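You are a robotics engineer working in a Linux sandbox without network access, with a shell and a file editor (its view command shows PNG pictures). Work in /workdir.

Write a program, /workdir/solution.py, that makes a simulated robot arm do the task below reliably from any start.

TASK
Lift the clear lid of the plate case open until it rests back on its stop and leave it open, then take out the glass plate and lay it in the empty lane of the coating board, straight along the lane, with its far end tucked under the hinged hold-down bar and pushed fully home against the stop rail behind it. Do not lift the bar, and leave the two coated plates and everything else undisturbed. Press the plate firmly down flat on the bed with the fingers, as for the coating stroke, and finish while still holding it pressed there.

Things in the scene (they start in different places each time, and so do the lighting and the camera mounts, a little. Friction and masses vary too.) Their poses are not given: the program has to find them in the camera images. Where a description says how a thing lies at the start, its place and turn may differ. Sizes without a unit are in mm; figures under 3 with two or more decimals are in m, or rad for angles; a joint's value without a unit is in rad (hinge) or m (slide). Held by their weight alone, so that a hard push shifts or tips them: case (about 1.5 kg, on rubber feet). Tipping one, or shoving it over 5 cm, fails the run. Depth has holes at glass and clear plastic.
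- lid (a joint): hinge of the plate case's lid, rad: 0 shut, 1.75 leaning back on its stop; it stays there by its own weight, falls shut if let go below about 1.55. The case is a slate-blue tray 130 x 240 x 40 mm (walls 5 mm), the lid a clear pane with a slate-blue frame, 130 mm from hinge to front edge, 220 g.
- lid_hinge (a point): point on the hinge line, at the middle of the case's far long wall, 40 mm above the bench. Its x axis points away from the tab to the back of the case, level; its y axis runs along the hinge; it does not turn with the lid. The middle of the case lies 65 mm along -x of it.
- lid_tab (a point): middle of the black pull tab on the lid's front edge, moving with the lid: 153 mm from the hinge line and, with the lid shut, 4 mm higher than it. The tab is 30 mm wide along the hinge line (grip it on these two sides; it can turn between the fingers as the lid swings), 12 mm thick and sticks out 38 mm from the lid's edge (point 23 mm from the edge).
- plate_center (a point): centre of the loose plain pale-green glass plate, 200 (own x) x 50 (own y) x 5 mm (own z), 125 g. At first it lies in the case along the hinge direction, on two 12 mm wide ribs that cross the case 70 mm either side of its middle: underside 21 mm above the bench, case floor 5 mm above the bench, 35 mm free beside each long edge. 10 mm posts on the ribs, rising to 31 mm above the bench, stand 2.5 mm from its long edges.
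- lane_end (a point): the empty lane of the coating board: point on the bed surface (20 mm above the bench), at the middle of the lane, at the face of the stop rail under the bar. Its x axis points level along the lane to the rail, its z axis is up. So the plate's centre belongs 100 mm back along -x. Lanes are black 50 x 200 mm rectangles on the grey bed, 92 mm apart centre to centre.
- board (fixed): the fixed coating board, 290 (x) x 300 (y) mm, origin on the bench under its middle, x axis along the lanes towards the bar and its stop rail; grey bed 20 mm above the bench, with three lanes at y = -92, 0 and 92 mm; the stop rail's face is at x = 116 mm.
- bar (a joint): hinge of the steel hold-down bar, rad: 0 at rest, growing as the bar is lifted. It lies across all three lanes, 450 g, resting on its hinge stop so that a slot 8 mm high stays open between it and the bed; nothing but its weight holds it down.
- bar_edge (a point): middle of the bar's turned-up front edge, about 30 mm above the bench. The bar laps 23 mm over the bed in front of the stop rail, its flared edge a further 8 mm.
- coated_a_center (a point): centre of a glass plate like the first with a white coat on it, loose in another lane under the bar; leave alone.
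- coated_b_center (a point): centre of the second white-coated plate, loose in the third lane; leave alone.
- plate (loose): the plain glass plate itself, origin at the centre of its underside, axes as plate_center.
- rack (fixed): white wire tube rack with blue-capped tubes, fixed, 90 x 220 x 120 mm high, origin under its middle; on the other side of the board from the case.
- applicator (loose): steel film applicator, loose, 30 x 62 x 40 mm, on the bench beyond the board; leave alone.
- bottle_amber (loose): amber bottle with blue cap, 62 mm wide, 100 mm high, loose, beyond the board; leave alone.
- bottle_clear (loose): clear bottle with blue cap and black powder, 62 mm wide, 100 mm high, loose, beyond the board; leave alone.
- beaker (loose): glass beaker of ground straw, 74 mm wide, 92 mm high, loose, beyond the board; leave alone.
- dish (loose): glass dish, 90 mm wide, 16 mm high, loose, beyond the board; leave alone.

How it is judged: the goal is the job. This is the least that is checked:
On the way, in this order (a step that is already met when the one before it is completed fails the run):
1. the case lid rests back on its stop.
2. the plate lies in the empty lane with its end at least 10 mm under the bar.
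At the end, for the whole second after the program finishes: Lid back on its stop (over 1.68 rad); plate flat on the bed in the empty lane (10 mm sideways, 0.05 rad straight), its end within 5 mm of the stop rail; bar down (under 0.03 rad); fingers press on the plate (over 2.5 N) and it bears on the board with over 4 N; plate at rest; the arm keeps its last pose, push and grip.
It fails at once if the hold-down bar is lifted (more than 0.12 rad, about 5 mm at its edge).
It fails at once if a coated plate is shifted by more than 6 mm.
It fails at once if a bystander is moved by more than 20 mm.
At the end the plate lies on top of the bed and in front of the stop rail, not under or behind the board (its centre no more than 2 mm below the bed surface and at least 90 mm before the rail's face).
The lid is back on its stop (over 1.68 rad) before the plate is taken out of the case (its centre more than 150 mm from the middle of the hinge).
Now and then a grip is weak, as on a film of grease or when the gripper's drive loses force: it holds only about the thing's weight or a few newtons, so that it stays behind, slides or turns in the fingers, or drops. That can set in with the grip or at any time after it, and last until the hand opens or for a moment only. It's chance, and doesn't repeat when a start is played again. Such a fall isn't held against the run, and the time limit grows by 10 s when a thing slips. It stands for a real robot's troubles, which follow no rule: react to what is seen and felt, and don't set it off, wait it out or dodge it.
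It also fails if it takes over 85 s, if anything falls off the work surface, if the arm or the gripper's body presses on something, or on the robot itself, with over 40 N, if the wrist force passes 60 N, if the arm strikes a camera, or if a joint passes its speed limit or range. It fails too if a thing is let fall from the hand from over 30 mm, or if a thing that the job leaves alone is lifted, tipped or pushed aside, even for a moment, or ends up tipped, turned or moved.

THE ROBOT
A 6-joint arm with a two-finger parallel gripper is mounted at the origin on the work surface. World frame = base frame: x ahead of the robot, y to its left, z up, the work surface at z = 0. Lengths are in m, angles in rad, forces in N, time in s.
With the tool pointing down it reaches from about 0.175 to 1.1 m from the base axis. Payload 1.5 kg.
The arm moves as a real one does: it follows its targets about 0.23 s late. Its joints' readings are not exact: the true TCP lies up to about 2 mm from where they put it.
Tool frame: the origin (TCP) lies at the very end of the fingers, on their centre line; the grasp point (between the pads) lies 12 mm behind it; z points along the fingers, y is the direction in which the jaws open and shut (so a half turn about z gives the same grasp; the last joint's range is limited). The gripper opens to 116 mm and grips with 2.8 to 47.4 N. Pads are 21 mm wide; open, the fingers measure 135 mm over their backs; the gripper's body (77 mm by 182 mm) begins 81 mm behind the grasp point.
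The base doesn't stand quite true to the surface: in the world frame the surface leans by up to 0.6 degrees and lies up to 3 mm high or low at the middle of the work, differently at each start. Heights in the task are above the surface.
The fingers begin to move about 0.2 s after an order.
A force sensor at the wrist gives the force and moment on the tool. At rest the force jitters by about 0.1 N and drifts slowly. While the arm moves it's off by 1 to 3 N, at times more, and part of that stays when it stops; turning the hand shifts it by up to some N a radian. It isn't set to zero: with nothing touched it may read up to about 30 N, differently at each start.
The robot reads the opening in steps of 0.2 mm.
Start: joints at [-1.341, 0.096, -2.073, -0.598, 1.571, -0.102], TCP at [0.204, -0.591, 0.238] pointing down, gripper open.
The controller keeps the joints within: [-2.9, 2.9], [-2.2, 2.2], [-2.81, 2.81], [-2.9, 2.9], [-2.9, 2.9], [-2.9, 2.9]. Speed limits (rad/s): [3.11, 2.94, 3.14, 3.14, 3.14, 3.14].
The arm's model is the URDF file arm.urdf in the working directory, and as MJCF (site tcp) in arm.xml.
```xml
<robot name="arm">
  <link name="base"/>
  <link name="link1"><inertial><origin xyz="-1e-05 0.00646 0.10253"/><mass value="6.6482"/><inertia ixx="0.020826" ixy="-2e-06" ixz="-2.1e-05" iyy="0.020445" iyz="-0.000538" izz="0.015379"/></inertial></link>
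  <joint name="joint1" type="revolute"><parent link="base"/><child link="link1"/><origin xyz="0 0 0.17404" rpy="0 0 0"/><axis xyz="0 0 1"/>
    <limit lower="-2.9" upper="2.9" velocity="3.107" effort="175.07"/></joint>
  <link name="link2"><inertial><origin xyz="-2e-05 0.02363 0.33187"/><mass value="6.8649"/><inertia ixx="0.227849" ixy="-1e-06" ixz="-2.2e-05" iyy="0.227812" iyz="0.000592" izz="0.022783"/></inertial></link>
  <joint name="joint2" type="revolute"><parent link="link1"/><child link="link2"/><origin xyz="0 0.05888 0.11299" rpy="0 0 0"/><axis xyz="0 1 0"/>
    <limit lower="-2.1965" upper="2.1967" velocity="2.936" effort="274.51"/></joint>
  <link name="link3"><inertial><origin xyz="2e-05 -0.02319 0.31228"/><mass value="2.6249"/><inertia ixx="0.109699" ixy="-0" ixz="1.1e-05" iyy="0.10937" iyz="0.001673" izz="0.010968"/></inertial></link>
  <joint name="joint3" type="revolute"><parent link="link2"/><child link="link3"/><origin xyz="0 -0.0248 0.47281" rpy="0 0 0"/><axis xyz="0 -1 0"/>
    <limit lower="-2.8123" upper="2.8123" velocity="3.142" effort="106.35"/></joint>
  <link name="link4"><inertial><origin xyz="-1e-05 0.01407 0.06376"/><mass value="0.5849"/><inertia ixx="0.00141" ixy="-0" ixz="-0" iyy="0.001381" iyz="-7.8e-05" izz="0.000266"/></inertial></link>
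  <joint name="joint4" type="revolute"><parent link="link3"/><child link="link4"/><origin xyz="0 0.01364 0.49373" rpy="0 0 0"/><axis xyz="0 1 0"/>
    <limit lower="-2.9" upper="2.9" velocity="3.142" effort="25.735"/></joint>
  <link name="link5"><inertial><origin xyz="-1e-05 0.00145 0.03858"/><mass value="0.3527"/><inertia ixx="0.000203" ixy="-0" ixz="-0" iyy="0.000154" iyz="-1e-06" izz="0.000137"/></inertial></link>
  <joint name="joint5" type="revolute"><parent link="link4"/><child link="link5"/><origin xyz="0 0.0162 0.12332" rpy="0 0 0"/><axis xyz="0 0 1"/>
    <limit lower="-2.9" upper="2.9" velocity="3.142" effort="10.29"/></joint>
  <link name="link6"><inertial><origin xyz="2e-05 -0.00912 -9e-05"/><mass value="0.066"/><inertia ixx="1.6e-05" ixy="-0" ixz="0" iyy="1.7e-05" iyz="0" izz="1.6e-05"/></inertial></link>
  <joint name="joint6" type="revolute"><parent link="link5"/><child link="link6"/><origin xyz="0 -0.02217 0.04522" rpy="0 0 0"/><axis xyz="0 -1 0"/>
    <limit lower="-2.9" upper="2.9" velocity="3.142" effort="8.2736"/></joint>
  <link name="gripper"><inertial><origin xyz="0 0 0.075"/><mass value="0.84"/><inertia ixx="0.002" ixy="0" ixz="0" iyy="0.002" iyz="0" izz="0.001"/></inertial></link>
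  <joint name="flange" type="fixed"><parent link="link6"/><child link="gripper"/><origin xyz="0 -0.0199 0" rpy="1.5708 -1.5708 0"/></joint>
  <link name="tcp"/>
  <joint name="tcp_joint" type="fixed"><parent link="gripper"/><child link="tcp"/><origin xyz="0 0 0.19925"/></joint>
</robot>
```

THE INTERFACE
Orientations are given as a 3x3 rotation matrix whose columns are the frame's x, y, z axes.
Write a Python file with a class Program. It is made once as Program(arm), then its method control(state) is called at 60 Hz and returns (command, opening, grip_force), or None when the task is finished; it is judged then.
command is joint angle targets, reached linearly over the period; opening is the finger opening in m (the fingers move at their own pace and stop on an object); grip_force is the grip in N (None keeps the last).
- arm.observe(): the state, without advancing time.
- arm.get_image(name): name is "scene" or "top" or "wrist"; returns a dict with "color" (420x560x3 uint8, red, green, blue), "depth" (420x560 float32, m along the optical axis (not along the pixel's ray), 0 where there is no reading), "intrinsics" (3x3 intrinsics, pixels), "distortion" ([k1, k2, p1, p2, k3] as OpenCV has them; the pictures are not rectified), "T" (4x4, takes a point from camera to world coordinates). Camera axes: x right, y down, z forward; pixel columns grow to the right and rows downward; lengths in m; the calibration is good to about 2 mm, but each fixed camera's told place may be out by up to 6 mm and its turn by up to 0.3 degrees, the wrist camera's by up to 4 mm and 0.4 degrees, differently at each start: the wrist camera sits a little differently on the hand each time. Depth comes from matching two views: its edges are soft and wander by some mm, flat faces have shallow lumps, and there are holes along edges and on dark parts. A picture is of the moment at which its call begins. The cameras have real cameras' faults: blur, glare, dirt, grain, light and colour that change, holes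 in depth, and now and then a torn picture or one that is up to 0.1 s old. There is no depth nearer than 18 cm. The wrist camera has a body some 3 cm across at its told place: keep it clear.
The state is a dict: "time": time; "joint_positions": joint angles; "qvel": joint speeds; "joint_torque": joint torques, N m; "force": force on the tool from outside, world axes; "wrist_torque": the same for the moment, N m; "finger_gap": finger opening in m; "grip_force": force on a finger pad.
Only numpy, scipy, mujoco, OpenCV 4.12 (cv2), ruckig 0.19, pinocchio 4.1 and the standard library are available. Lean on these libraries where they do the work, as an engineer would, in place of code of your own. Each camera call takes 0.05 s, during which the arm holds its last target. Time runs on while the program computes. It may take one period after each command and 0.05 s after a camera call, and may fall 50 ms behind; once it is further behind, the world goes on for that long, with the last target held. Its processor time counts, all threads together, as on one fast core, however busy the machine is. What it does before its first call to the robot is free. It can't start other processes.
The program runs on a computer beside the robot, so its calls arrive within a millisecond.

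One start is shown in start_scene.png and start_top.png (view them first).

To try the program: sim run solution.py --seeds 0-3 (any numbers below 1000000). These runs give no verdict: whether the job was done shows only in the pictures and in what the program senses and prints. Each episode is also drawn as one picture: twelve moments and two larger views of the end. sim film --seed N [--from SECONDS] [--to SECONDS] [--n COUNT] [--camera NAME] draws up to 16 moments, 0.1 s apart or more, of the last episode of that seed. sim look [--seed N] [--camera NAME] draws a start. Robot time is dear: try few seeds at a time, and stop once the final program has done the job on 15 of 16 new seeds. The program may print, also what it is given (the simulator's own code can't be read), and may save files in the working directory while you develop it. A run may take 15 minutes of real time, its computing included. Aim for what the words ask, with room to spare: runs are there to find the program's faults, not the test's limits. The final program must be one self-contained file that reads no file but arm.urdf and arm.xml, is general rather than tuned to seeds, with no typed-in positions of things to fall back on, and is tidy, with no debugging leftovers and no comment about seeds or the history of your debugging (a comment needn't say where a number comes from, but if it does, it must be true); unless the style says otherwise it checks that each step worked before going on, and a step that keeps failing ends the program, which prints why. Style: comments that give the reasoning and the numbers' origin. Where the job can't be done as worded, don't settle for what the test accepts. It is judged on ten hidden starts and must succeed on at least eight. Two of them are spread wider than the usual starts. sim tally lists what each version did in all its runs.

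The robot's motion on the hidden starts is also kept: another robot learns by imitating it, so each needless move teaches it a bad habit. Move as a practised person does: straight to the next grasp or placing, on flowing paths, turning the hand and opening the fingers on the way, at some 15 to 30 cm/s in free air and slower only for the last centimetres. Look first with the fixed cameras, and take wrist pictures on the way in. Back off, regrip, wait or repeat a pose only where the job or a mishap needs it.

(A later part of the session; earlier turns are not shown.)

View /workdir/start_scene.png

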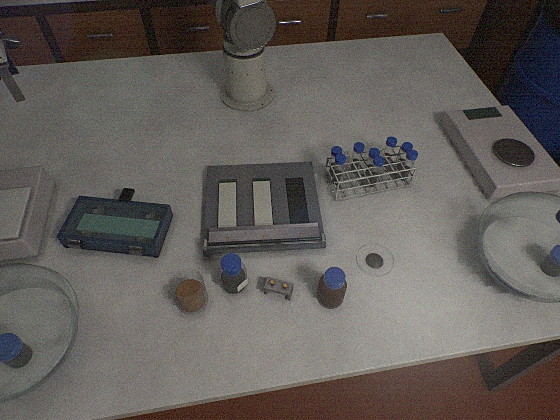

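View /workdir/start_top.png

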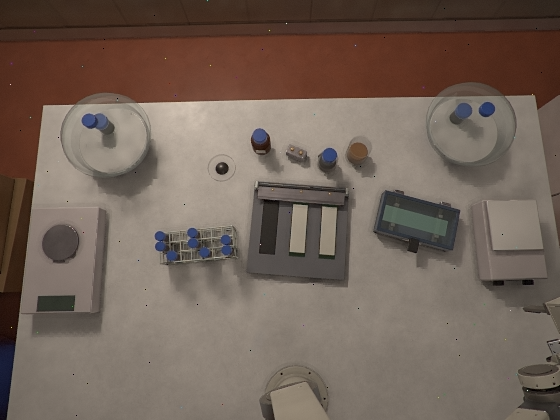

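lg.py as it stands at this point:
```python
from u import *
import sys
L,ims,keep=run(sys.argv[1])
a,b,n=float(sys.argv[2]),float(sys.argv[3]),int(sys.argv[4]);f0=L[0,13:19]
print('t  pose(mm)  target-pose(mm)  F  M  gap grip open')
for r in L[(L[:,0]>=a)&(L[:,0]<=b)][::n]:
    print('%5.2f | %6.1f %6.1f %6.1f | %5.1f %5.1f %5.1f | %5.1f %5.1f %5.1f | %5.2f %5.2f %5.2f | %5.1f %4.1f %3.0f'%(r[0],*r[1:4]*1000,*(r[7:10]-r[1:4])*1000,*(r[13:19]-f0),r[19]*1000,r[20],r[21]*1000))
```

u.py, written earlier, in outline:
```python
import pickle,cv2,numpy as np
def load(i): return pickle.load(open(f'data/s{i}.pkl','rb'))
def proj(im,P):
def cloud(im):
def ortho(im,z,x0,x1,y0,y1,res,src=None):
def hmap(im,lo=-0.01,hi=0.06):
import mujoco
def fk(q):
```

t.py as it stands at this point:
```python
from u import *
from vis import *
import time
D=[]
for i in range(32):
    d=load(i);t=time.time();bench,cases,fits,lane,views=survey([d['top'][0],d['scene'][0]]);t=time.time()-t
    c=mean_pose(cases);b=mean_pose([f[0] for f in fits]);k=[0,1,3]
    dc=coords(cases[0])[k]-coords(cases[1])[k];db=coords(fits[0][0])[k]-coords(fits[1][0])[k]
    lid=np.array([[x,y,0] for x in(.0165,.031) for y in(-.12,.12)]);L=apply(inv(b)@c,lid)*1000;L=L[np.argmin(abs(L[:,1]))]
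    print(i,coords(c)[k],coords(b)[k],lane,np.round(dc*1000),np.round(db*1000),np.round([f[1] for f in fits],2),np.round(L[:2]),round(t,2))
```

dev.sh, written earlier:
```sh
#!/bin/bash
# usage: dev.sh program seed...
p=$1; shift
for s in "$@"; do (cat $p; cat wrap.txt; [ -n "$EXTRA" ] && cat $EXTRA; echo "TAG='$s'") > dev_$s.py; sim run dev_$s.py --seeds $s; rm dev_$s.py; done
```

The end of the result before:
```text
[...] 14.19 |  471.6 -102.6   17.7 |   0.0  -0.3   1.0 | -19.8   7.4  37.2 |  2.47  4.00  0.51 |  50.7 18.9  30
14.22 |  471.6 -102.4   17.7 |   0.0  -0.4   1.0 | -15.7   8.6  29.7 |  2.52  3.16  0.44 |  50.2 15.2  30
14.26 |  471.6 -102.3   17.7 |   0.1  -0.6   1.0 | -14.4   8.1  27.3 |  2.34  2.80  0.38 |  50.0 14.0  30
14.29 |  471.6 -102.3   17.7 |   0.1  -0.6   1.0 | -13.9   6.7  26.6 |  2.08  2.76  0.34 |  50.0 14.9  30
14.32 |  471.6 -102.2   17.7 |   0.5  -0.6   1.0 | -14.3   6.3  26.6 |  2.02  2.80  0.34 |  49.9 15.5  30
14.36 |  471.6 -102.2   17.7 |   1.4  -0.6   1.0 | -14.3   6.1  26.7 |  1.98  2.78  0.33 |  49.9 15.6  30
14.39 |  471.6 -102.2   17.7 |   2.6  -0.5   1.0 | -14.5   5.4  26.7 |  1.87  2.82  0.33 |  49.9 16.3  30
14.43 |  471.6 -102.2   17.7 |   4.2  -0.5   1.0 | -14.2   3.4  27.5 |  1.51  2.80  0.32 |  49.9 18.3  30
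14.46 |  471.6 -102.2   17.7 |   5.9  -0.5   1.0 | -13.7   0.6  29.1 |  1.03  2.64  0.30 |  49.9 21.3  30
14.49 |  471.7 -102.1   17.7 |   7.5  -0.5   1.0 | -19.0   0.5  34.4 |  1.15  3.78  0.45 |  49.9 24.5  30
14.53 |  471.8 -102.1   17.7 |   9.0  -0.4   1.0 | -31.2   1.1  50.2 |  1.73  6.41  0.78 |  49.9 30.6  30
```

```bash
cd /workdir; sed -i "s/st\['qvel'\],st\['joint_positions'\]\])/st['qvel'],st['joint_positions'],st['joint_torque'],h.q])/" wrap.txt
cp proto.py id.py; cat >> id.py <<'E'

LEAD=0.0
def job(self):
    h=self.hand
    def step(d): h.hold(h.goal+np.r_[np.array(d)*MM,0,0,0])
    h.opening=0.024
    s=h.move(frame(0.33,-0.2,0.03,-0.1),0.3); yield from h.arrive(); yield from h.pause(0.8)
    for d in ([0,0,-5],[0,0,1],[0,0,1],[0,0,-1],[0,0,-1],[5,0,0],[0,5,0]):
        step(d); yield from h.pause(0.7)
    h.shift(np.array([0,0,-.016,0,0,0]),0.06); yield from h.arrive()
    z=h.force.copy()
    h.shift(np.array([0,0,-.016,0,0,0]),0.005); yield from h.arrive(lambda:h.force[2]-z[2]>2)
    h.hold(np.r_[h.pose[:3],h.goal[3:]]); yield from h.pause(0.8)
    for d in (-.3,-.3,.3,.3,.5,.5,.5,.5):
        step([0,0,d]); yield from h.pause(0.5)
Program.job=job
E
./dev.sh id.py 3; python3 lg.py 3 2.2 20 4
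```

```text
seed 3: ran (17.72 s)
  peaks (forces smoothed over 0.04 s; joint_speed as a share of its limit): {'wrist_N': 34.03, 'joint_speed': 0.19}
seed 3 drawn, picture: /workdir/pics/film_39_3.png
1 run
t  pose(mm)  target-pose(mm)  F  M  gap grip open
 2.20 |  328.7 -204.9   33.4 |   1.3   4.9  -3.4 |  -1.6   0.8  -0.6 |  0.04  0.01 -0.03 |  24.0  0.0  24
 2.27 |  329.4 -203.2   32.3 |   0.6   3.2  -2.3 |  -1.2   0.2  -0.2 |  0.04  0.01 -0.04 |  24.0  0.0  24
 2.33 |  329.8 -202.3   31.7 |   0.2   2.3  -1.7 |  -1.5   0.3  -0.3 |  0.02  0.01 -0.03 |  24.0  0.0  24
 2.40 |  330.0 -201.8   31.3 |  -0.0   1.8  -1.3 |  -1.7  -0.0   0.2 |  0.03  0.01 -0.03 |  24.0  0.0  24
 2.47 |  330.0 -201.3   31.0 |  -0.0   1.3  -1.0 |  -1.7  -0.0  -0.3 |  0.02  0.02 -0.04 |  24.0  0.0  24
 2.53 |  330.0 -201.0   30.7 |  -0.0   1.0  -0.7 |  -1.6  -0.1  -0.1 |  0.02  0.01 -0.04 |  24.0  0.0  24
 2.60 |  330.0 -200.7   30.5 |  -0.0   0.7  -0.5 |  -1.6   0.1  -0.5 |  0.02  0.01 -0.03 |  24.0  0.0  24
 2.67 |  330.0 -200.5   30.4 |  -0.0   0.5  -0.4 |  -1.7   0.3  -0.6 |  0.02  0.01 -0.03 |  24.0  0.0  24
 2.73 |  330.0 -200.4   30.3 |  -0.0   0.4  -0.3 |  -1.5   0.1  -0.3 |  0.02  0.02 -0.03 |  24.0  0.0  24
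 2.80 |  330.0 -200.3   30.2 |  -0.0   0.3  -0.2 |  -1.6  -0.3  -0.6 |  0.02  0.00 -0.04 |  24.0  0.0  24
 2.87 |  330.0 -200.2   30.1 |  -0.0   0.2  -0.1 |  -1.3  -0.1  -0.3 |  0.02  0.01 -0.03 |  24.0  0.0  24
 2.93 |  330.0 -200.1   30.1 |  -0.0   0.1  -0.1 |  -1.5   0.0  -0.2 |  0.01  0.01 -0.04 |  24.0  0.0  24
 3.00 |  330.0 -200.1   30.1 |  -0.0   0.1  -5.1 |  -1.8  -0.1  -0.2 |  0.02  0.01 -0.03 |  24.0  0.0  24
 3.07 |  330.1 -200.1   30.0 |  -0.1   0.1  -5.0 |  -1.7  -0.2   0.1 |  0.03  0.01 -0.03 |  24.0  0.0  24
 3.13 |  330.3 -200.3   29.1 |  -0.3   0.3  -4.1 |  -1.7  -0.1  -0.1 |  0.01  0.00 -0.03 |  24.0  0.0  24
 3.20 |  329.9 -199.9   27.3 |   0.1  -0.1  -2.3 |  -1.4   0.1  -0.3 |  0.02  0.00 -0.03 |  24.0  0.0  24
 3.27 |  329.4 -199.5   25.8 |   0.6  -0.5  -0.8 |  -1.5   0.0  -0.4 |  0.02  0.01 -0.04 |  24.0  0.0  24
 3.33 |  329.3 -199.4   25.0 |   0.7  -0.6  -0.0 |  -1.6  -0.1  -0.3 |  0.02  0.01 -0.03 |  24.0  0.0  24
 3.40 |  329.3 -199.4   24.8 |   0.7  -0.6   0.2 |  -1.7  -0.0  -0.5 |  0.03  0.02 -0.04 |  24.0  0.0  24
 3.47 |  329.4 -199.5   24.8 |   0.6  -0.5   0.2 |  -1.8   0.1  -0.4 |  0.02  0.01 -0.03 |  24.0  0.0  24
 3.53 |  329.5 -199.6   24.9 |   0.5  -0.4   0.1 |  -1.6  -0.1  -0.3 |  0.01  0.00 -0.04 |  24.0  0.0  24
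 3.60 |  329.6 -199.6   24.9 |   0.4  -0.4   0.1 |  -1.9   0.1  -0.3 |  0.02  0.02 -0.04 |  24.0  0.0  24
 3.67 |  329.6 -199.6   24.9 |   0.4  -0.4   0.1 |  -1.8   0.1  -0.2 |  0.03  0.01 -0.04 |  24.0  0.0  24
 3.73 |  329.6 -199.6   24.9 |   0.4  -0.4   1.1 |  -1.6  -0.0  -0.2 |  0.02  0.01 -0.05 |  24.0  0.0  24
 3.80 |  329.6 -199.6   24.9 |   0.4  -0.4   1.1 |  -1.6   0.1  -0.3 |  0.02  0.01 -0.03 |  24.0  0.0  24
 3.87 |  329.6 -199.6   24.9 |   0.4  -0.4   1.1 |  -1.9   0.2  -0.1 |  0.02  0.01 -0.03 |  24.0  0.0  24
 3.93 |  329.6 -199.6   24.9 |   0.4  -0.4   1.1 |  -1.6   0.2  -0.2 |  0.01  0.01 -0.04 |  24.0  0.0  24
 4.00 |  329.6 -199.6   24.9 |   0.4  -0.4   1.1 |  -1.7   0.3  -0.2 |  0.02  0.01 -0.03 |  24.0  0.0  24
 4.07 |  329.6 -199.6   24.9 |   0.4  -0.4   1.1 |  -1.6   0.1  -0.3 |  0.02  0.01 -0.04 |  24.0  0.0  24
 4.13 |  329.6 -199.6   24.9 |   0.4  -0.4   1.1 |  -1.7   0.1  -0.2 |  0.02  0.01 -0.03 |  24.0  0.0  24
 4.20 |  329.7 -199.7   25.1 |   0.3  -0.3   0.9 |  -1.3   0.2  -0.2 |  0.03  0.02 -0.03 |  24.0  0.0  24
 4.27 |  329.7 -199.7   25.3 |   0.3  -0.3   0.7 |  -1.3   0.4  -0.3 |  0.02  0.01 -0.03 |  24.0  0.0  24
 4.33 |  329.7 -199.7   25.5 |   0.3  -0.3   0.5 |  -2.0   0.0  -0.4 |  0.02  0.01 -0.03 |  24.0  0.0  24
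 4.40 |  329.7 -199.8   25.7 |   0.3  -0.2   1.3 |  -1.7   0.1   0.0 |  0.02  0.01 -0.03 |  24.0  0.0  24
 4.47 |  329.7 -199.7   25.8 |   0.3  -0.3   1.2 |  -1.8   0.2  -0.2 |  0.03  0.01 -0.03 |  24.0  0.0  24
 4.53 |  329.7 -199.7   26.0 |   0.3  -0.3   1.0 |  -2.1   0.1  -0.2 |  0.03  0.02 -0.03 |  24.0  0.0  24
 4.60 |  329.7 -199.8   26.4 |   0.3  -0.2   0.6 |  -1.6  -0.1   0.0 |  0.02  0.01 -0.03 |  24.0  0.0  24
 4.67 |  329.8 -199.8   26.7 |   0.2  -0.2   0.3 |  -1.6   0.3  -0.2 |  0.02  0.02 -0.04 |  24.0  0.0  24
 4.73 |  329.8 -199.9   26.8 |   0.2  -0.1   0.2 |  -1.9   0.3  -0.2 |  0.02  0.02 -0.03 |  24.0  0.0  24
 4.80 |  329.8 -199.8   26.9 |   0.2  -0.2   0.1 |  -1.8   0.2  -0.3 |  0.02  0.02 -0.04 |  24.0  0.0  24
 4.87 |  329.8 -199.8   26.9 |   0.2  -0.2   0.1 |  -1.9   0.5  -0.1 |  0.02  0.01 -0.03 |  24.0  0.0  24
 4.93 |  329.8 -199.8   26.9 |   0.2  -0.2   0.1 |  -1.8   0.3  -0.3 |  0.02  0.01 -0.03 |  24.0  0.0  24
 5.00 |  329.8 -199.8   26.8 |   0.2  -0.2   0.2 |  -1.9   0.4  -0.5 |  0.03  0.01 -0.03 |  24.0  0.0  24
 5.07 |  329.7 -199.8   26.8 |   0.3  -0.2   0.2 |  -1.7   0.2  -0.2 |  0.03  0.01 -0.03 |  24.0  0.0  24
 5.13 |  329.7 -199.8   26.8 |   0.3  -0.2  -0.8 |  -1.7   0.2  -0.2 |  0.02  0.01 -0.03 |  24.0  0.0  24
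 5.20 |  329.7 -199.8   26.8 |   0.3  -0.2  -0.8 |  -1.7   0.2  -0.4 |  0.02  0.02 -0.04 |  24.0  0.0  24
 5.27 |  329.7 -199.8   26.8 |   0.3  -0.2  -0.8 |  -1.7   0.3  -0.4 |  0.03  0.01 -0.03 |  24.0  0.0  24
 5.33 |  329.7 -199.8   26.8 |   0.3  -0.2  -0.8 |  -1.6   0.4  -0.3 |  0.02  0.02 -0.04 |  24.0  0.0  24
 5.40 |  329.7 -199.8   26.8 |   0.3  -0.2  -0.8 |  -1.8   0.3  -0.2 |  0.02  0.02 -0.03 |  24.0  0.0  24
 5.47 |  329.7 -199.8   26.8 |   0.3  -0.2  -0.8 |  -1.8   0.4  -0.3 |  0.01  0.01 -0.04 |  24.0  0.0  24
 5.53 |  329.7 -199.7   26.8 |   0.3  -0.3  -0.8 |  -1.6   0.5  -0.2 |  0.02  0.01 -0.03 |  24.0  0.0  24
 5.60 |  329.5 -199.6   26.4 |   0.5  -0.4  -0.4 |  -1.6   0.2  -0.4 |  0.02  0.01 -0.04 |  24.0  0.0  24
 5.67 |  329.6 -199.6   26.3 |   0.4  -0.4  -0.3 |  -1.6   0.2  -0.0 |  0.02  0.01 -0.03 |  24.0  0.0  24
 5.73 |  329.6 -199.6   26.1 |   0.4  -0.4  -0.1 |  -1.5   0.1   0.1 |  0.02  0.01 -0.03 |  24.0  0.0  24
 5.80 |  329.5 -199.6   25.9 |   0.5  -0.4  -0.9 |  -1.3   0.2  -0.3 |  0.02  0.00 -0.03 |  24.0  0.0  24
 5.87 |  329.5 -199.6   25.8 |   0.5  -0.4  -0.8 |  -1.3   0.3  -0.2 |  0.02  0.01 -0.03 |  24.0  0.0  24
 5.93 |  329.6 -199.6   25.7 |   0.4  -0.4  -0.7 |  -1.2   0.4  -0.2 |  0.01  0.01 -0.03 |  24.0  0.0  24
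 6.00 |  329.6 -199.6   25.3 |   0.4  -0.4  -0.3 |  -1.8   0.2  -0.4 |  0.02  0.01 -0.04 |  24.0  0.0  24
 6.07 |  329.5 -199.5   25.0 |   0.5  -0.5  -0.0 |  -1.7   0.3  -0.2 |  0.03  0.01 -0.03 |  24.0  0.0  24
 6.13 |  329.4 -199.5   24.8 |   0.6  -0.5   0.2 |  -1.4   0.5  -0.1 |  0.03  0.00 -0.03 |  24.0  0.0  24
 6.20 |  329.5 -199.5   24.8 |   0.5  -0.5   0.2 |  -1.4   0.3  -0.0 |  0.03  0.01 -0.02 |  24.0  0.0  24
 6.27 |  329.5 -199.5   24.8 |   0.5  -0.5   0.2 |  -1.5   0.5  -0.2 |  0.01  0.01 -0.02 |  24.0  0.0  24
 6.33 |  329.5 -199.6   24.8 |   0.5  -0.4   0.2 |  -1.5   0.3  -0.2 |  0.02  0.01 -0.03 |  24.0  0.0  24
 6.40 |  329.5 -199.6   24.8 |   0.5  -0.4   0.2 |  -1.4   0.4  -0.1 |  0.03  0.01 -0.03 |  24.0  0.0  24
 6.47 |  329.5 -199.6   24.8 |   0.5  -0.4   0.2 |  -1.4   0.5  -0.1 |  0.02  0.01 -0.03 |  24.0  0.0  24
 6.53 |  329.8 -199.8   24.9 |   5.2  -0.2   0.1 |  -1.8   0.5   0.1 |  0.03  0.01 -0.03 |  24.0  0.0  24
 6.60 |  330.5 -200.1   25.1 |   4.5   0.1  -0.1 |  -1.7   0.4   0.4 |  0.03  0.03 -0.03 |  24.0  0.0  24
 6.67 |  332.1 -200.4   25.4 |   2.9   0.4  -0.4 |  -1.4   0.4  -0.0 |  0.03  0.00 -0.03 |  24.0  0.0  24
 6.73 |  333.7 -200.7   25.6 |   1.3   0.7  -0.6 |  -1.3   0.4  -0.2 |  0.03  0.01 -0.03 |  24.0  0.0  24
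 6.80 |  334.8 -200.8   25.7 |   0.2   0.8  -0.7 |  -1.6  -0.1  -0.4 |  0.02  0.01 -0.03 |  24.0  0.0  24
 6.87 |  335.3 -200.8   25.7 |  -0.3   0.8  -0.7 |  -1.7   0.2  -0.5 |  0.02  0.02 -0.04 |  24.0  0.0  24
 6.93 |  335.5 -200.7   25.7 |  -0.5   0.7  -0.7 |  -1.7   0.3  -0.3 |  0.02  0.02 -0.04 |  24.0  0.0  24
 7.00 |  335.6 -200.6   25.7 |  -0.6   0.6  -0.7 |  -1.7   0.1  -0.3 |  0.03  0.02 -0.03 |  24.0  0.0  24
 7.07 |  335.5 -200.5   25.6 |  -0.5   0.5  -0.6 |  -1.9  -0.0  -0.1 |  0.03  0.01 -0.03 |  24.0  0.0  24
 7.13 |  335.3 -200.3   25.4 |  -0.3   0.3  -0.4 |  -1.7  -0.0  -0.6 |  0.02  0.02 -0.03 |  24.0  0.0  24
 7.20 |  335.2 -200.2   25.3 |  -0.2   5.2  -0.3 |  -1.7   0.1  -0.3 |  0.03  0.01 -0.03 |  24.0  0.0  24
 7.27 |  335.2 -200.1   25.2 |  -0.2   5.1  -0.2 |  -1.7  -0.1  -0.4 |  0.01  0.02 -0.04 |  24.0  0.0  24
 7.33 |  335.6 -199.5   25.2 |  -0.6   4.5  -0.2 |  -2.1  -0.2  -0.2 |  0.02  0.02 -0.03 |  24.0  0.0  24
 7.40 |  336.1 -198.6   25.2 |  -1.1   3.6  -0.2 |  -1.7   0.1  -0.6 |  0.02  0.02 -0.03 |  24.0  0.0  24
 7.47 |  336.6 -197.8   25.2 |  -1.6   2.8  -0.2 |  -1.6   0.3  -0.4 |  0.03  0.01 -0.03 |  24.0  0.0  24
 7.53 |  336.9 -197.3   25.2 |  -1.9   2.3  -0.2 |  -1.4   0.0  -0.5 |  0.02  0.01 -0.03 |  24.0  0.0  24
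 7.60 |  337.0 -197.0   25.2 |  -2.0   2.0  -0.2 |  -1.6  -0.1  -0.2 |  0.02  0.01 -0.03 |  24.0  0.0  24
 7.67 |  337.1 -196.9   25.2 |  -2.1   1.9  -0.2 |  -1.4  -0.1  -0.0 |  0.00 -0.01 -0.03 |  24.0  0.0  24
 7.73 |  336.5 -196.4   24.9 |  -1.5   1.4   0.1 |  -1.4  -0.2  -0.2 |  0.02  0.00 -0.04 |  24.0  0.0  24
 7.80 |  335.7 -195.7   24.5 |  -0.7   0.7   0.5 |  -1.7  -0.4  -0.4 |  0.03  0.00 -0.03 |  24.0  0.0  24
 7.87 |  335.1 -195.1   24.2 |  -0.1   0.1   0.8 |  -1.6  -0.1  -0.2 |  0.02  0.02 -0.04 |  24.0  0.0  24
 7.93 |  334.7 -194.8   24.0 |   0.3  -0.2   1.0 |  -1.5   0.0  -0.1 |  0.02  0.02 -0.03 |  24.0  0.0  24
 8.00 |  334.6 -194.7   24.0 |   0.4  -0.3   0.1 |  -1.5   0.1  -0.3 |  0.03  0.01 -0.03 |  24.0  0.0  24
 8.07 |  334.6 -194.7   24.2 |   0.4  -0.3  -2.7 |  -1.3   0.0  -0.1 |  0.02  0.01 -0.04 |  24.0  0.0  24
 8.13 |  334.7 -194.8   24.2 |   0.3  -0.2  -6.6 |  -1.9  -0.0  -0.6 |  0.04  0.03 -0.04 |  24.0  0.0  24
 8.20 |  335.7 -195.6   24.6 |  -0.7   0.6 -11.0 |  -1.7  -0.2   0.0 |  0.02  0.01 -0.03 |  24.0  0.0  24
 8.27 |  336.0 -195.8   23.0 |  -1.0   0.8 -12.6 |  -1.6   0.2   0.5 |  0.01 -0.00 -0.02 |  24.0  0.0  24
 8.33 |  335.3 -195.2   19.4 |  -0.3   0.2 -10.3 |  -1.2  -0.1  -0.1 |  0.03  0.01 -0.03 |  24.0  0.0  24
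 8.40 |  334.2 -194.3   15.2 |   0.8  -0.7  -6.2 |  -1.7  -0.7   0.0 |  0.01  0.01 -0.03 |  24.0  0.0  24
 8.47 |  333.2 -193.5   11.8 |   1.8  -1.5  -2.8 |  -1.5   0.2  -0.3 |  0.03  0.03 -0.03 |  24.0  0.0  24
 8.53 |  332.6 -193.0    9.6 |   2.4  -2.0  -0.7 |  -1.5   0.1  -0.6 |  0.02  0.01 -0.03 |  24.0  0.0  24
 8.60 |  332.5 -192.9    8.7 |   2.5  -2.1  -0.1 |  -1.4   0.3  -0.4 |  0.02  0.00 -0.03 |  24.0  0.0  24
 8.67 |  332.7 -193.0    8.5 |   2.3  -2.0  -0.1 |  -1.5   0.2  -0.1 |  0.01  0.00 -0.03 |  24.0  0.0  24
 8.73 |  332.8 -193.2    8.3 |   2.2  -1.8  -0.4 |  -1.6   0.3  -0.3 |  0.02  0.01 -0.03 |  24.0  0.0  24
 8.80 |  333.1 -193.4    8.2 |   1.9  -1.6  -0.6 |  -1.8   0.5  -0.2 |  0.03  0.02 -0.03 |  24.0  0.0  24
 8.87 |  333.8 -194.0    8.2 |   1.2  -1.0  -0.9 |  -1.8   0.1  -0.5 |  0.01  0.00 -0.02 |  24.0  0.0  24
 8.93 |  334.4 -194.5    8.1 |   0.6  -0.5  -1.1 |  -1.4   0.2  -0.2 |  0.02  0.01 -0.03 |  24.0  0.0  24
 9.00 |  334.7 -194.7    7.8 |   0.3  -0.3  -1.1 |  -1.2   0.1  -0.4 |  0.02  0.01 -0.03 |  24.0  0.0  24
 9.07 |  334.8 -194.8    7.5 |   0.2  -0.2  -1.1 |  -1.4   0.6  -0.3 |  0.03  0.01 -0.03 |  24.0  0.0  24
 9.13 |  334.8 -194.8    7.1 |   0.2  -0.2  -1.1 |  -1.4   0.2  -0.5 |  0.02  0.00 -0.03 |  24.0  0.0  24
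 9.20 |  334.9 -194.9    6.8 |   0.1  -0.1  -1.1 |  -1.7   0.1  -0.5 |  0.02  0.01 -0.03 |  24.0  0.0  24
 9.27 |  334.9 -194.9    6.4 |   0.1  -0.1  -1.1 |  -1.9   0.2  -0.2 |  0.02  0.01 -0.03 |  24.0  0.0  24
 9.33 |  334.9 -194.9    6.1 |   0.1  -0.1  -1.1 |  -1.8   0.1  -0.2 |  0.03  0.01 -0.03 |  24.0  0.0  24
 9.40 |  335.0 -194.9    5.8 |   0.0  -0.1  -1.1 |  -1.8   0.1  -0.2 |  0.02  0.02 -0.03 |  24.0  0.0  24
 9.47 |  335.0 -195.0    5.4 |   0.0  -0.0  -1.1 |  -1.8   0.1  -0.1 |  0.02  0.01 -0.03 |  24.0  0.0  24
 9.53 |  335.0 -195.0    5.1 |   0.0  -0.0  -1.1 |  -1.8   0.2   0.1 |  0.01  0.01 -0.03 |  24.0  0.0  24
 9.60 |  335.0 -195.0    4.8 |   0.0  -0.0  -1.1 |  -1.8   0.1  -0.0 |  0.02  0.01 -0.04 |  24.0  0.0  24
 9.67 |  335.0 -195.0    4.4 |  -0.0  -0.0  -1.1 |  -1.5   0.1  -0.0 |  0.02  0.01 -0.03 |  24.0  0.0  24
 9.73 |  335.0 -195.0    4.1 |  -0.0  -0.0  -1.1 |  -1.5   0.0  -0.0 |  0.02  0.00 -0.02 |  24.0  0.0  24
 9.80 |  335.0 -195.0    3.8 |  -0.0  -0.0  -1.1 |  -1.6   0.1  -0.1 |  0.01  0.01 -0.03 |  24.0  0.0  24
 9.87 |  335.0 -195.0    3.4 |  -0.0  -0.0  -1.1 |  -1.7   0.3  -0.2 |  0.02  0.01 -0.04 |  24.0  0.0  24
 9.93 |  335.0 -195.0    3.1 |  -0.0  -0.0  -1.1 |  -1.8  -0.1   0.1 |  0.02  0.01 -0.03 |  24.0  0.0  24
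10.00 |  335.0 -195.0    2.8 |  -0.0  -0.0  -1.1 |  -1.6   0.1  -0.2 |  0.02  0.01 -0.03 |  24.0  0.0  24
10.07 |  335.0 -195.0    2.4 |  -0.0  -0.0  -1.1 |  -1.5   0.5  -0.2 |  0.02  0.01 -0.03 |  24.0  0.0  24
10.13 |  335.0 -195.0    2.1 |  -0.0  -0.0  -1.1 |  -1.8   0.2   0.1 |  0.02  0.01 -0.04 |  24.0  0.0  24
10.20 |  335.0 -195.0    1.8 |  -0.0  -0.0  -1.1 |  -1.7   0.0   0.0 |  0.03  0.01 -0.03 |  24.0  0.0  24
10.27 |  335.0 -195.0    1.4 |  -0.0  -0.0  -1.1 |  -1.6  -0.1  -0.2 |  0.01  0.01 -0.03 |  24.0  0.0  24
10.33 |  335.0 -195.0    1.1 |  -0.0  -0.0  -1.1 |  -1.5   0.0  -0.3 |  0.02  0.01 -0.03 |  24.0  0.0  24
10.40 |  335.0 -195.0    0.8 |  -0.0  -0.0  -1.1 |  -1.7   0.2  -0.4 |  0.02  0.01 -0.03 |  24.0  0.0  24
10.47 |  335.0 -195.0    0.4 |  -0.0  -0.0  -1.1 |  -1.9   0.2  -0.3 |  0.02  0.01 -0.03 |  24.0  0.0  24
10.53 |  335.0 -195.0    0.1 |  -0.0  -0.0  -1.1 |  -1.7   0.2  -0.1 |  0.02  0.01 -0.03 |  24.0  0.0  24
10.60 |  335.0 -195.0   -0.2 |  -0.0  -0.0  -1.1 |  -1.7   0.3  -0.2 |  0.03  0.01 -0.03 |  24.0  0.0  24
10.67 |  335.0 -195.0   -0.6 |  -0.0  -0.0  -1.1 |  -1.6  -0.0  -0.3 |  0.03  0.01 -0.03 |  24.0  0.0  24
10.73 |  335.0 -195.0   -0.9 |  -0.0  -0.0  -1.1 |  -1.4   0.1  -0.5 |  0.02  0.02 -0.03 |  24.0  0.0  24
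10.80 |  335.0 -195.0   -1.2 |  -0.0  -0.0  -1.1 |  -1.6   0.2  -0.2 |  0.02  0.01 -0.03 |  24.0  0.0  24
10.87 |  335.0 -195.0   -1.6 |  -0.0  -0.0  -1.1 |  -1.6   0.1  -0.4 |  0.02  0.00 -0.04 |  24.0  0.0  24
10.93 |  335.0 -195.0   -1.9 |  -0.0  -0.0  -1.1 |  -1.5   0.2  -0.0 |  0.03  0.01 -0.03 |  24.0  0.0  24
11.00 |  335.0 -195.0   -2.2 |  -0.0  -0.0  -1.1 |  -1.3   0.2  -0.2 |  0.02  0.02 -0.03 |  24.0  0.0  24
11.07 |  335.0 -195.0   -2.6 |  -0.0  -0.0  -1.1 |  -1.5   0.2  -0.3 |  0.03  0.01 -0.03 |  24.0  0.0  24
11.13 |  335.0 -195.0   -2.9 |  -0.0  -0.0  -1.1 |  -1.3   0.2  -0.3 |  0.01  0.01 -0.04 |  24.0  0.0  24
11.20 |  335.0 -195.0   -3.2 |  -0.0  -0.0  -1.1 |  -1.5   0.4  -0.1 |  0.02  0.00 -0.02 |  24.0  0.0  24
11.27 |  335.0 -195.0   -3.6 |  -0.0  -0.0  -1.1 |  -1.7   0.1  -0.4 |  0.03  0.01 -0.03 |  24.0  0.0  24
11.33 |  335.0 -195.0   -3.9 |  -0.0  -0.0  -1.1 |  -1.5   0.2  -0.4 |  0.02  0.01 -0.03 |  24.0  0.0  24
11.40 |  335.0 -195.0   -4.2 |  -0.0  -0.0  -1.1 |  -1.5   0.2  -0.4 |  0.03  0.02 -0.03 |  24.0  0.0  24
11.47 |  335.0 -195.0   -4.6 |  -0.0  -0.0  -1.1 |  -1.8   0.3  -0.4 |  0.02  0.01 -0.03 |  24.0  0.0  24
11.53 |  335.0 -195.0   -4.9 |  -0.0  -0.0  -1.1 |  -1.9   0.3  -0.3 |  0.03  0.02 -0.03 |  24.0  0.0  24
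11.60 |  335.0 -195.0   -5.2 |  -0.0  -0.0  -1.1 |  -2.4   0.4   2.0 |  0.16  0.14 -0.02 |  24.0  1.2  24
11.67 |  335.1 -195.0   -5.3 |  -0.0   0.0   0.1 | -13.7   8.2  23.8 |  2.11  2.53  0.16 |  24.0 12.2  24
11.73 |  335.1 -195.1   -5.3 |  -0.0   0.0   0.1 | -16.8  10.2  28.4 |  2.61  3.18  0.22 |  24.1 14.5  24
11.80 |  335.1 -195.1   -5.3 |  -0.0   0.1   0.1 | -16.9  10.2  28.5 |  2.60  3.17  0.21 |  24.1 14.5  24
11.87 |  335.1 -195.1   -5.3 |  -0.0   0.0   0.1 | -16.8   9.9  28.4 |  2.61  3.18  0.22 |  24.1 14.5  24
11.93 |  335.1 -195.1   -5.3 |  -0.0   0.0   0.1 | -16.6  10.0  28.4 |  2.61  3.18  0.22 |  24.1 14.5  24
12.00 |  335.1 -195.1   -5.3 |  -0.0   0.0   0.1 | -16.6  10.2  28.6 |  2.60  3.17  0.21 |  24.1 14.5  24
12.07 |  335.1 -195.1   -5.3 |  -0.0   0.1   0.1 | -16.8  10.1  28.5 |  2.60  3.18  0.22 |  24.1 14.5  24
12.13 |  335.1 -195.1   -5.3 |  -0.0   0.0   0.1 | -16.8  10.2  28.5 |  2.61  3.17  0.22 |  24.1 14.5  24
12.20 |  335.1 -195.1   -5.3 |  -0.1   0.0   0.1 | -17.0  10.1  28.4 |  2.61  3.17  0.21 |  24.1 14.5  24
12.27 |  335.1 -195.1   -5.3 |  -0.0   0.0   0.1 | -17.1  10.2  28.6 |  2.61  3.17  0.21 |  24.1 14.5  24
12.33 |  335.1 -195.1   -5.3 |  -0.1   0.1   0.1 | -16.7  10.2  28.4 |  2.61  3.19  0.21 |  24.1 14.5  24
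12.40 |  335.1 -195.1   -5.3 |  -0.0   0.1   0.1 | -16.8  10.0  28.6 |  2.61  3.18  0.22 |  24.1 14.5  24
12.47 |  335.1 -195.1   -5.3 |  -0.0   0.1  -0.2 | -16.8   9.9  28.6 |  2.61  3.17  0.22 |  24.1 14.5  24
12.53 |  335.1 -195.1   -5.3 |  -0.0   0.1  -0.2 | -16.9  10.3  28.4 |  2.61  3.17  0.22 |  24.1 14.5  24
12.60 |  335.1 -195.1   -5.3 |  -0.0   0.0  -0.2 | -16.8  10.1  28.7 |  2.61  3.18  0.21 |  24.1 14.5  24
12.67 |  335.1 -195.1   -5.3 |  -0.0   0.0  -0.2 | -17.0  10.2  28.5 |  2.61  3.17  0.22 |  24.1 14.5  24
12.73 |  335.1 -195.1   -5.3 |  -0.0   0.0  -0.2 | -16.9  10.1  28.5 |  2.61  3.18  0.21 |  24.1 14.5  24
12.80 |  335.1 -195.1   -5.3 |  -0.0   0.0  -0.2 | -16.7  10.2  28.4 |  2.61  3.17  0.21 |  24.1 14.5  24
12.87 |  335.1 -195.1   -5.3 |  -0.0   0.0  -0.2 | -16.9  10.0  28.5 |  2.61  3.18  0.22 |  24.1 14.5  24
12.93 |  335.1 -195.1   -5.3 |  -0.1   0.1  -0.5 | -16.7  10.2  28.4 |  2.61  3.17  0.22 |  24.1 14.5  24
13.00 |  335.1 -195.1   -5.3 |  -0.0   0.1  -0.5 | -16.7  10.2  28.4 |  2.60  3.18  0.22 |  24.1 14.5  24
13.07 |  335.1 -195.1   -5.3 |  -0.1   0.0  -0.5 | -16.9  10.4  28.3 |  2.61  3.17  0.22 |  24.1 14.5  24
13.13 |  335.1 -195.1   -5.3 |  -0.0   0.0  -0.5 | -16.8  10.1  28.5 |  2.61  3.18  0.22 |  24.1 14.5  24
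13.20 |  335.1 -195.1   -5.3 |  -0.0   0.0  -0.5 | -16.8  10.2  28.6 |  2.61  3.17  0.22 |  24.1 14.5  24
13.27 |  335.1 -195.1   -5.3 |  -0.0   0.1  -0.5 | -16.8  10.2  28.3 |  2.61  3.17  0.22 |  24.1 14.5  24
13.33 |  335.1 -195.1   -5.3 |  -0.0   0.0  -0.5 | -17.0  10.1  28.4 |  2.61  3.17  0.21 |  24.1 14.5  24
13.40 |  335.1 -195.1   -5.3 |  -0.0   0.1  -0.5 | -16.8  10.1  28.6 |  2.60  3.18  0.21 |  24.1 14.5  24
13.47 |  335.1 -195.1   -5.3 |  -0.0   0.0  -0.2 | -16.7  10.2  28.5 |  2.61  3.18  0.21 |  24.1 14.5  24
13.53 |  335.1 -195.1   -5.3 |  -0.0   0.0  -0.2 | -16.8  10.2  28.4 |  2.61  3.17  0.21 |  24.1 14.5  24
13.60 |  335.1 -195.1   -5.3 |  -0.1   0.1  -0.2 | -16.9  10.2  28.4 |  2.61  3.18  0.22 |  24.1 14.5  24
13.67 |  335.1 -195.1   -5.3 |  -0.0   0.0  -0.2 | -16.8  10.3  28.5 |  2.60  3.18  0.21 |  24.1 14.5  24
13.73 |  335.1 -195.1   -5.3 |  -0.0   0.0  -0.2 | -16.9  10.1  28.7 |  2.62  3.17  0.21 |  24.1 14.5  24
13.80 |  335.1 -195.1   -5.3 |  -0.1   0.1  -0.2 | -17.0  10.1  28.4 |  2.60  3.17  0.22 |  24.1 14.5  24
13.87 |  335.1 -195.1   -5.3 |  -0.0   0.0  -0.2 | -16.9  10.2  28.3 |  2.61  3.17  0.22 |  24.1 14.5  24
13.93 |  335.1 -195.1   -5.3 |  -0.0   0.0   0.1 | -16.8  10.1  28.4 |  2.61  3.17  0.21 |  24.1 14.5  24
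14.00 |  335.1 -195.1   -5.3 |  -0.0   0.0   0.1 | -17.0  10.2  28.6 |  2.62  3.18  0.22 |  24.1 14.5  24
14.07 |  335.1 -195.1   -5.3 |  -0.0   0.0   0.1 | -16.8  10.3  28.5 |  2.60  3.17  0.22 |  24.1 14.5  24
14.13 |  335.1 -195.1   -5.3 |  -0.0   0.0   0.1 | -16.8  10.2  28.4 |  2.61  3.17  0.21 |  24.1 14.5  24
14.20 |  335.1 -195.1   -5.3 |  -0.0   0.1   0.1 | -16.9  10.3  28.3 |  2.60  3.17  0.22 |  24.1 14.5  24
14.27 |  335.1 -195.1   -5.3 |  -0.0   0.1   0.1 | -17.0  10.4  28.5 |  2.60  3.18  0.22 |  24.1 14.5  24
14.33 |  335.1 -195.1   -5.3 |  -0.0   0.0   0.1 | -17.0  10.4  28.7 |  2.61  3.17  0.22 |  24.1 14.5  24
14.40 |  335.1 -195.1   -5.3 |  -0.1   0.1   0.1 | -16.8  10.0  28.3 |  2.61  3.18  0.22 |  24.1 14.5  24
14.47 |  335.1 -195.1   -5.3 |  -0.0   0.1   0.6 | -16.8  10.2  28.5 |  2.61  3.17  0.23 |  24.1 14.5  24
14.53 |  335.1 -195.1   -5.3 |  -0.0   0.0   0.6 | -16.9  10.2  28.4 |  2.61  3.17  0.22 |  24.1 14.5  24
14.60 |  335.1 -195.1   -5.3 |  -0.0   0.0   0.6 | -17.0  10.2  28.4 |  2.60  3.17  0.21 |  24.1 14.5  24
14.67 |  335.1 -195.1   -5.3 |  -0.0   0.0   0.6 | -16.7  10.3  28.5 |  2.62  3.18  0.22 |  24.1 14.5  24
14.73 |  335.1 -195.1   -5.3 |  -0.0   0.0   0.6 | -16.8  10.3  28.5 |  2.61  3.17  0.22 |  24.1 14.5  24
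14.80 |  335.1 -195.1   -5.3 |  -0.1   0.0   0.6 | -16.8  10.2  28.5 |  2.62  3.18  0.21 |  24.1 14.5  24
14.87 |  335.1 -195.1   -5.3 |  -0.0   0.0   0.6 | -17.0  10.0  28.5 |  2.61  3.17  0.22 |  24.1 14.5  24
14.93 |  335.1 -195.1   -5.3 |  -0.1   0.0   1.1 | -16.8  10.2  28.6 |  2.61  3.17  0.23 |  24.1 14.5  24
15.00 |  335.1 -195.1   -5.3 |  -0.0   0.1   1.1 | -16.9  10.3  28.5 |  2.60  3.17  0.21 |  24.1 14.5  24
15.07 |  335.1 -195.1   -5.3 |  -0.0   0.1   1.1 | -16.9  10.2  28.4 |  2.61  3.17  0.22 |  24.1 14.5  24
15.13 |  335.1 -195.1   -5.3 |  -0.0   0.0   1.1 | -16.9  10.3  28.4 |  2.61  3.17  0.22 |  24.1 14.5  24
15.20 |  335.1 -195.1   -5.3 |  -0.0   0.1   1.1 | -16.7  10.1  28.4 |  2.61  3.17  0.23 |  24.1 14.5  24
15.27 |  335.1 -195.1   -5.3 |  -0.0   0.0   1.1 | -16.9  10.1  28.5 |  2.61  3.18  0.22 |  24.1 14.5  24
15.33 |  335.1 -195.1   -5.3 |  -0.1   0.0   1.1 | -16.7  10.2  28.4 |  2.61  3.18  0.22 |  24.1 14.5  24
15.40 |  335.1 -195.1   -5.3 |  -0.0   0.0   1.1 | -17.0  10.1  28.5 |  2.61  3.17  0.22 |  24.1 14.5  24
15.47 |  335.1 -195.1   -5.3 |  -0.0   0.0   1.6 | -16.8  10.4  28.5 |  2.61  3.19  0.22 |  24.1 14.5  24
15.53 |  335.1 -195.1   -5.3 |  -0.0   0.1   1.5 | -15.2   8.9  21.5 |  2.31  2.86  0.23 |  24.1 11.0  24
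15.60 |  335.1 -195.1   -5.3 |  -0.0   0.0   1.5 | -11.7   6.7  14.2 |  1.64  2.10  0.18 |  24.1  7.4  24
15.67 |  335.1 -195.0   -5.3 |  -0.0   0.0   1.5 |  -9.0   4.9  10.0 |  1.22  1.58  0.12 |  24.1  5.1  24
15.73 |  335.1 -195.0   -5.2 |  -0.0   0.0   1.5 |  -7.9   4.1   7.7 |  1.03  1.33  0.10 |  24.0  4.0  24
15.80 |  335.1 -195.0   -5.2 |  -0.0   0.0   1.5 |  -7.3   3.7   6.8 |  0.93  1.18  0.09 |  24.0  3.5  24
15.87 |  335.1 -195.0   -5.2 |  -0.0   0.0   1.5 |  -6.8   3.7   6.0 |  0.86  1.10  0.08 |  24.0  3.2  24
15.93 |  335.1 -195.0   -5.2 |  -0.0   0.0   2.0 |  -6.7   3.4   5.9 |  0.83  1.05  0.08 |  24.0  3.0  24
16.00 |  335.2 -195.1   -5.2 |  -0.1   0.1   1.9 |  -1.4  -0.0  -0.3 |  0.02  0.00 -0.03 |  24.0  0.0  24
16.07 |  335.1 -195.1   -5.0 |  -0.1   0.1   1.7 |  -1.9   0.2  -0.8 |  0.02  0.02 -0.04 |  24.0  0.0  24
16.13 |  335.1 -195.1   -4.6 |  -0.1   0.1   1.3 |  -1.6   0.0  -0.4 |  0.02  0.01 -0.03 |  24.0  0.0  24
16.20 |  335.4 -195.3   -4.0 |  -0.3   0.3   0.8 |  -1.6   0.2  -0.2 |  0.02  0.01 -0.04 |  24.0  0.0  24
16.27 |  335.5 -195.4   -3.5 |  -0.5   0.4   0.3 |  -1.6   0.3   0.1 |  0.02  0.01 -0.03 |  24.0  0.0  24
16.33 |  335.6 -195.5   -3.3 |  -0.6   0.5   0.0 |  -1.5   0.1  -0.2 |  0.02  0.01 -0.03 |  24.0  0.0  24
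16.40 |  335.6 -195.5   -3.1 |  -0.6   0.5  -0.1 |  -1.8  -0.1  -0.2 |  0.02  0.02 -0.03 |  24.0  0.0  24
```

```bash
cd /workdir; cat > t.py <<'E'
from u import *
from scipy import signal,optimize
import mujoco,u
L,ims,keep=run(3);t=L[:,0];qd=L[:,22:28];q=L[:,28:34];tau=L[:,34:40];cmd=L[:,40:46]
g=[]
for r in q:
    u._d.qpos[:]=r;u._d.qvel[:]=0;mujoco.mj_forward(u._m,u._d);g.append(u._d.qfrc_bias.copy())
tau=tau-np.array(g)
for k in list(range(176,200,2))+list(range(220,262,4))+list(range(690,720,3))+list(range(720,980,20)):
    print('%.2f'%t[k],(cmd[k]-q[k])[:4]*1e3,qd[k,:4]*1e3,tau[k,:4])
E
python3 t.py
```

```text
2.93 [ 0.2109  0.1928 -0.0479 -0.0624] [ 1.6993  1.5603 -0.5697 -2.0062] [ 9.4961 14.1177 -6.8246 -1.7174]
2.97 [ 0.1619  0.1547 -0.0387 -0.0488] [ 1.6067  0.3092 -0.5862  0.4111] [ 9.4974 14.1321 -6.8331 -1.7162]
3.00 [  0.124   24.1971   0.8792 -23.1969] [ 1.0429  0.4785 -0.0754  2.9767] [ 9.5049 14.1363 -6.8304 -1.7183]
3.03 [  0.0884  24.1505   0.8845 -23.1239] [  1.4389   4.8131  -0.0431 -13.4965] [ 9.4982 21.9079 -6.7341 -1.9911]
3.07 [  0.0525  23.3787   0.8754 -21.7489] [  1.2564  44.0484  -1.2017 -70.5432] [ 9.3383 29.5323 -6.4643 -2.0473]
3.10 [  0.0107  21.2746   0.8704 -18.7313] [   1.1168   80.55      0.312  -103.6029] [ 9.2998 26.6083 -6.2341 -1.7634]
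3.13 [ -0.0145  18.1532   0.8699 -15.3309] [  0.0419 103.1446   0.4335 -97.2303] [ 9.3572 20.5895 -6.0161 -1.6022]
3.17 [ -0.0185  14.5984   0.8698 -12.4098] [ -0.5069 107.8276   0.3281 -79.8776] [ 9.4537 14.9606 -5.8176 -1.6137]
3.20 [ -0.0149  11.1257   0.8781 -10.0794] [ -0.0282  98.937   -0.2955 -62.6003] [ 9.4395 11.0207 -5.6211 -1.6919]
3.23 [-0.017   8.0842  0.874  -8.1603] [  0.0086  81.9554   0.4599 -50.6339] [ 9.4336  8.9424 -5.4322 -1.738 ]
3.27 [-0.0176  5.6255  0.8738 -6.5243] [  0.0592  64.2256  -0.0195 -47.6989] [ 9.4371  8.3658 -5.2507 -1.7507]
3.30 [-0.011   3.7946  0.8747 -5.1383] [ -0.0094  46.4777   0.068  -35.5526] [ 9.4314  8.7945 -5.0699 -1.739 ]
3.67 [-0.0183  0.5174  0.8597 -0.2488] [-0.1889  1.4477 -0.3265 -2.6498] [ 9.369  14.3212 -3.1299 -1.7093]
3.73 [-0.0194 -4.416   0.6633  4.4599] [-0.0628  1.0488 -0.0944  0.0143] [ 9.3612 12.6964 -2.8015 -1.6481]
3.80 [-0.0136 -4.4065  0.6665  4.4652] [-0.4169 -0.4228 -0.0916  0.362 ] [ 9.347   5.4768 -2.566  -1.1559]
3.87 [-0.0134 -4.4096  0.6571  4.4609] [ 0.0155 -0.1216  0.0864  0.4526] [ 9.3382  0.0601 -2.3168 -0.5881]
3.93 [-0.0142 -4.4114  0.6624  4.4634] [-0.1903  0.2986  0.0132 -0.7724] [ 9.3293 -4.6411 -2.0548 -0.0208]
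4.00 [-0.0136 -4.4082  0.6612  4.4644] [ 0.3831  0.3698 -0.771  -1.2445] [ 9.3202 -9.167  -1.7844  0.5243]
4.07 [-0.0121 -4.4114  0.6615  4.4607] [ 0.3287 -0.2547  0.1069 -0.2865] [  9.3094 -13.6547  -1.518    1.0409]
4.13 [-0.0128 -4.4072  0.6637  4.4614] [ 0.6904 -0.5842 -0.0527 -2.5237] [  9.2963 -17.9596  -1.255    1.5531]
4.20 [-0.0156 -3.8483  0.6669  4.4588] [  0.0308 -14.0757  -0.067   -0.8503] [  9.2881 -16.1386  -0.99     2.0377]
4.27 [-0.0217 -2.7753  0.6577  3.0618] [ -0.1545 -16.5147  -0.1322  25.0326] [  9.2735 -14.5943  -0.7156   1.6566]
4.33 [-0.0152 -1.7758  0.6637  2.0537] [ -0.3989 -12.8825   0.0131   9.0098] [  9.2632 -13.9941  -0.4459   1.7044]
11.50 [-0.0315  5.7317  0.5845 -5.139 ] [  0.0796  23.3142   2.6489 -19.1657] [ 8.2809 14.7717  6.494  -1.7343]
11.55 [-0.0303  5.7289  0.5892 -5.1363] [ -0.4799  23.9373   2.7841 -21.2879] [ 8.2628 14.7741  6.4987 -1.7202]
11.60 [-0.03    5.7341  0.5926 -5.0735] [  0.0617  21.9019   1.8098 -28.6369] [ 8.2378 14.7949  6.4961 -1.6921]
11.65 [ 0.0039 -0.8198  0.2769  1.9568] [  0.0161  16.0144  -4.373  -35.0663] [ 8.2318 16.9786  6.8727 -1.2048]
11.70 [-0.0051 -1.349   0.4116  3.1598] [-0.5686  2.493  -0.9518 -8.8976] [ 8.2685 15.8744  6.8225 -1.0611]
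11.75 [-0.0047 -1.3563  0.4116  3.1847] [ 0.2905 -0.0771  0.0128  1.4038] [ 8.2976 14.221   6.763  -1.0442]
11.80 [-0.0016 -1.3604  0.412   3.1862] [1.0553 0.4529 0.4811 0.6864] [ 8.3135 12.4636  6.7196 -0.9215]
11.85 [-0.0037 -1.361   0.412   3.1888] [ 0.4616  0.2195 -0.5587  0.4508] [ 8.3228 11.3133  6.6955 -0.8116]
11.90 [-0.0009 -1.3591  0.4132  3.185 ] [-0.2276  0.4142  0.3944 -0.572 ] [ 8.3288 10.5535  6.6695 -0.7196]
11.95 [-0.0038 -1.359   0.4135  3.1851] [ 0.3533 -0.5044  0.8884  0.2917] [ 8.336  10.0658  6.6478 -0.6442]
12.00 [-0.0017 -1.3608  0.4119  3.1855] [ 0.29    0.4146 -0.7265 -0.425 ] [ 8.3309  9.7409  6.6386 -0.6037]
12.33 [-0.0059 -1.356   0.4112  3.1876] [ 0.5801 -0.1705  0.1953  1.2971] [ 8.3396  9.1498  6.6112 -0.5008]
12.67 [-0.0021  0.074   0.5625  1.9047] [-0.1635 -0.3939  0.0995  0.5831] [ 8.3434 13.7918  6.7914 -0.8505]
13.00 [-0.0017  1.5042  0.7102  0.6251] [-0.5593 -0.0446  0.4717  0.175 ] [ 8.337  16.4739  6.8974 -1.069 ]
13.33 [-0.0027  1.5047  0.7117  0.6205] [ 0.0927 -0.7975  0.3037 -0.1134] [ 8.34   20.1148  7.0535 -1.4689]
13.67 [-0.0042  0.0735  0.5637  1.9057] [-0.1154  0.0526  0.8776  0.1599] [ 8.3412 15.6603  6.8884 -1.1443]
14.00 [-0.0082 -1.3585  0.4127  3.1861] [-0.1657  0.3213  0.9772 -0.2634] [ 8.337  12.9766  6.7871 -0.9261]
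14.33 [-0.0013 -1.3605  0.4146  3.187 ] [-0.0772 -0.2192  0.0473 -0.5698] [ 8.3433  9.3437  6.6255 -0.5314]
14.67 [-0.0028 -3.7495  0.1655  5.3315] [ 0.1625 -0.3011 -0.5159  0.5298] [8.3385 1.32   6.3237 0.1121]
15.00 [-0.0042 -6.1338 -0.079   7.474 ] [ 0.2495 -0.2456  0.2421  0.2113] [ 8.3416 -3.1706  6.1481  0.4919]
15.33 [-0.0049 -6.1365 -0.0788  7.4756] [-0.1516  0.0847 -0.3013  0.986 ] [ 8.3412 -9.2277  5.893   1.1556]
15.67 [ 0.004  -7.7969 -0.4596  8.1948] [-1.647  -2.8098 -0.2631  5.3862] [  8.3407 -13.1676   5.5797   1.2721]
16.00 [ 0.0113 -9.8075 -0.9134  9.8183] [ 0.5235 -6.4676 -4.8316  4.4724] [  8.3459 -18.1029   5.3018   1.7645]
```

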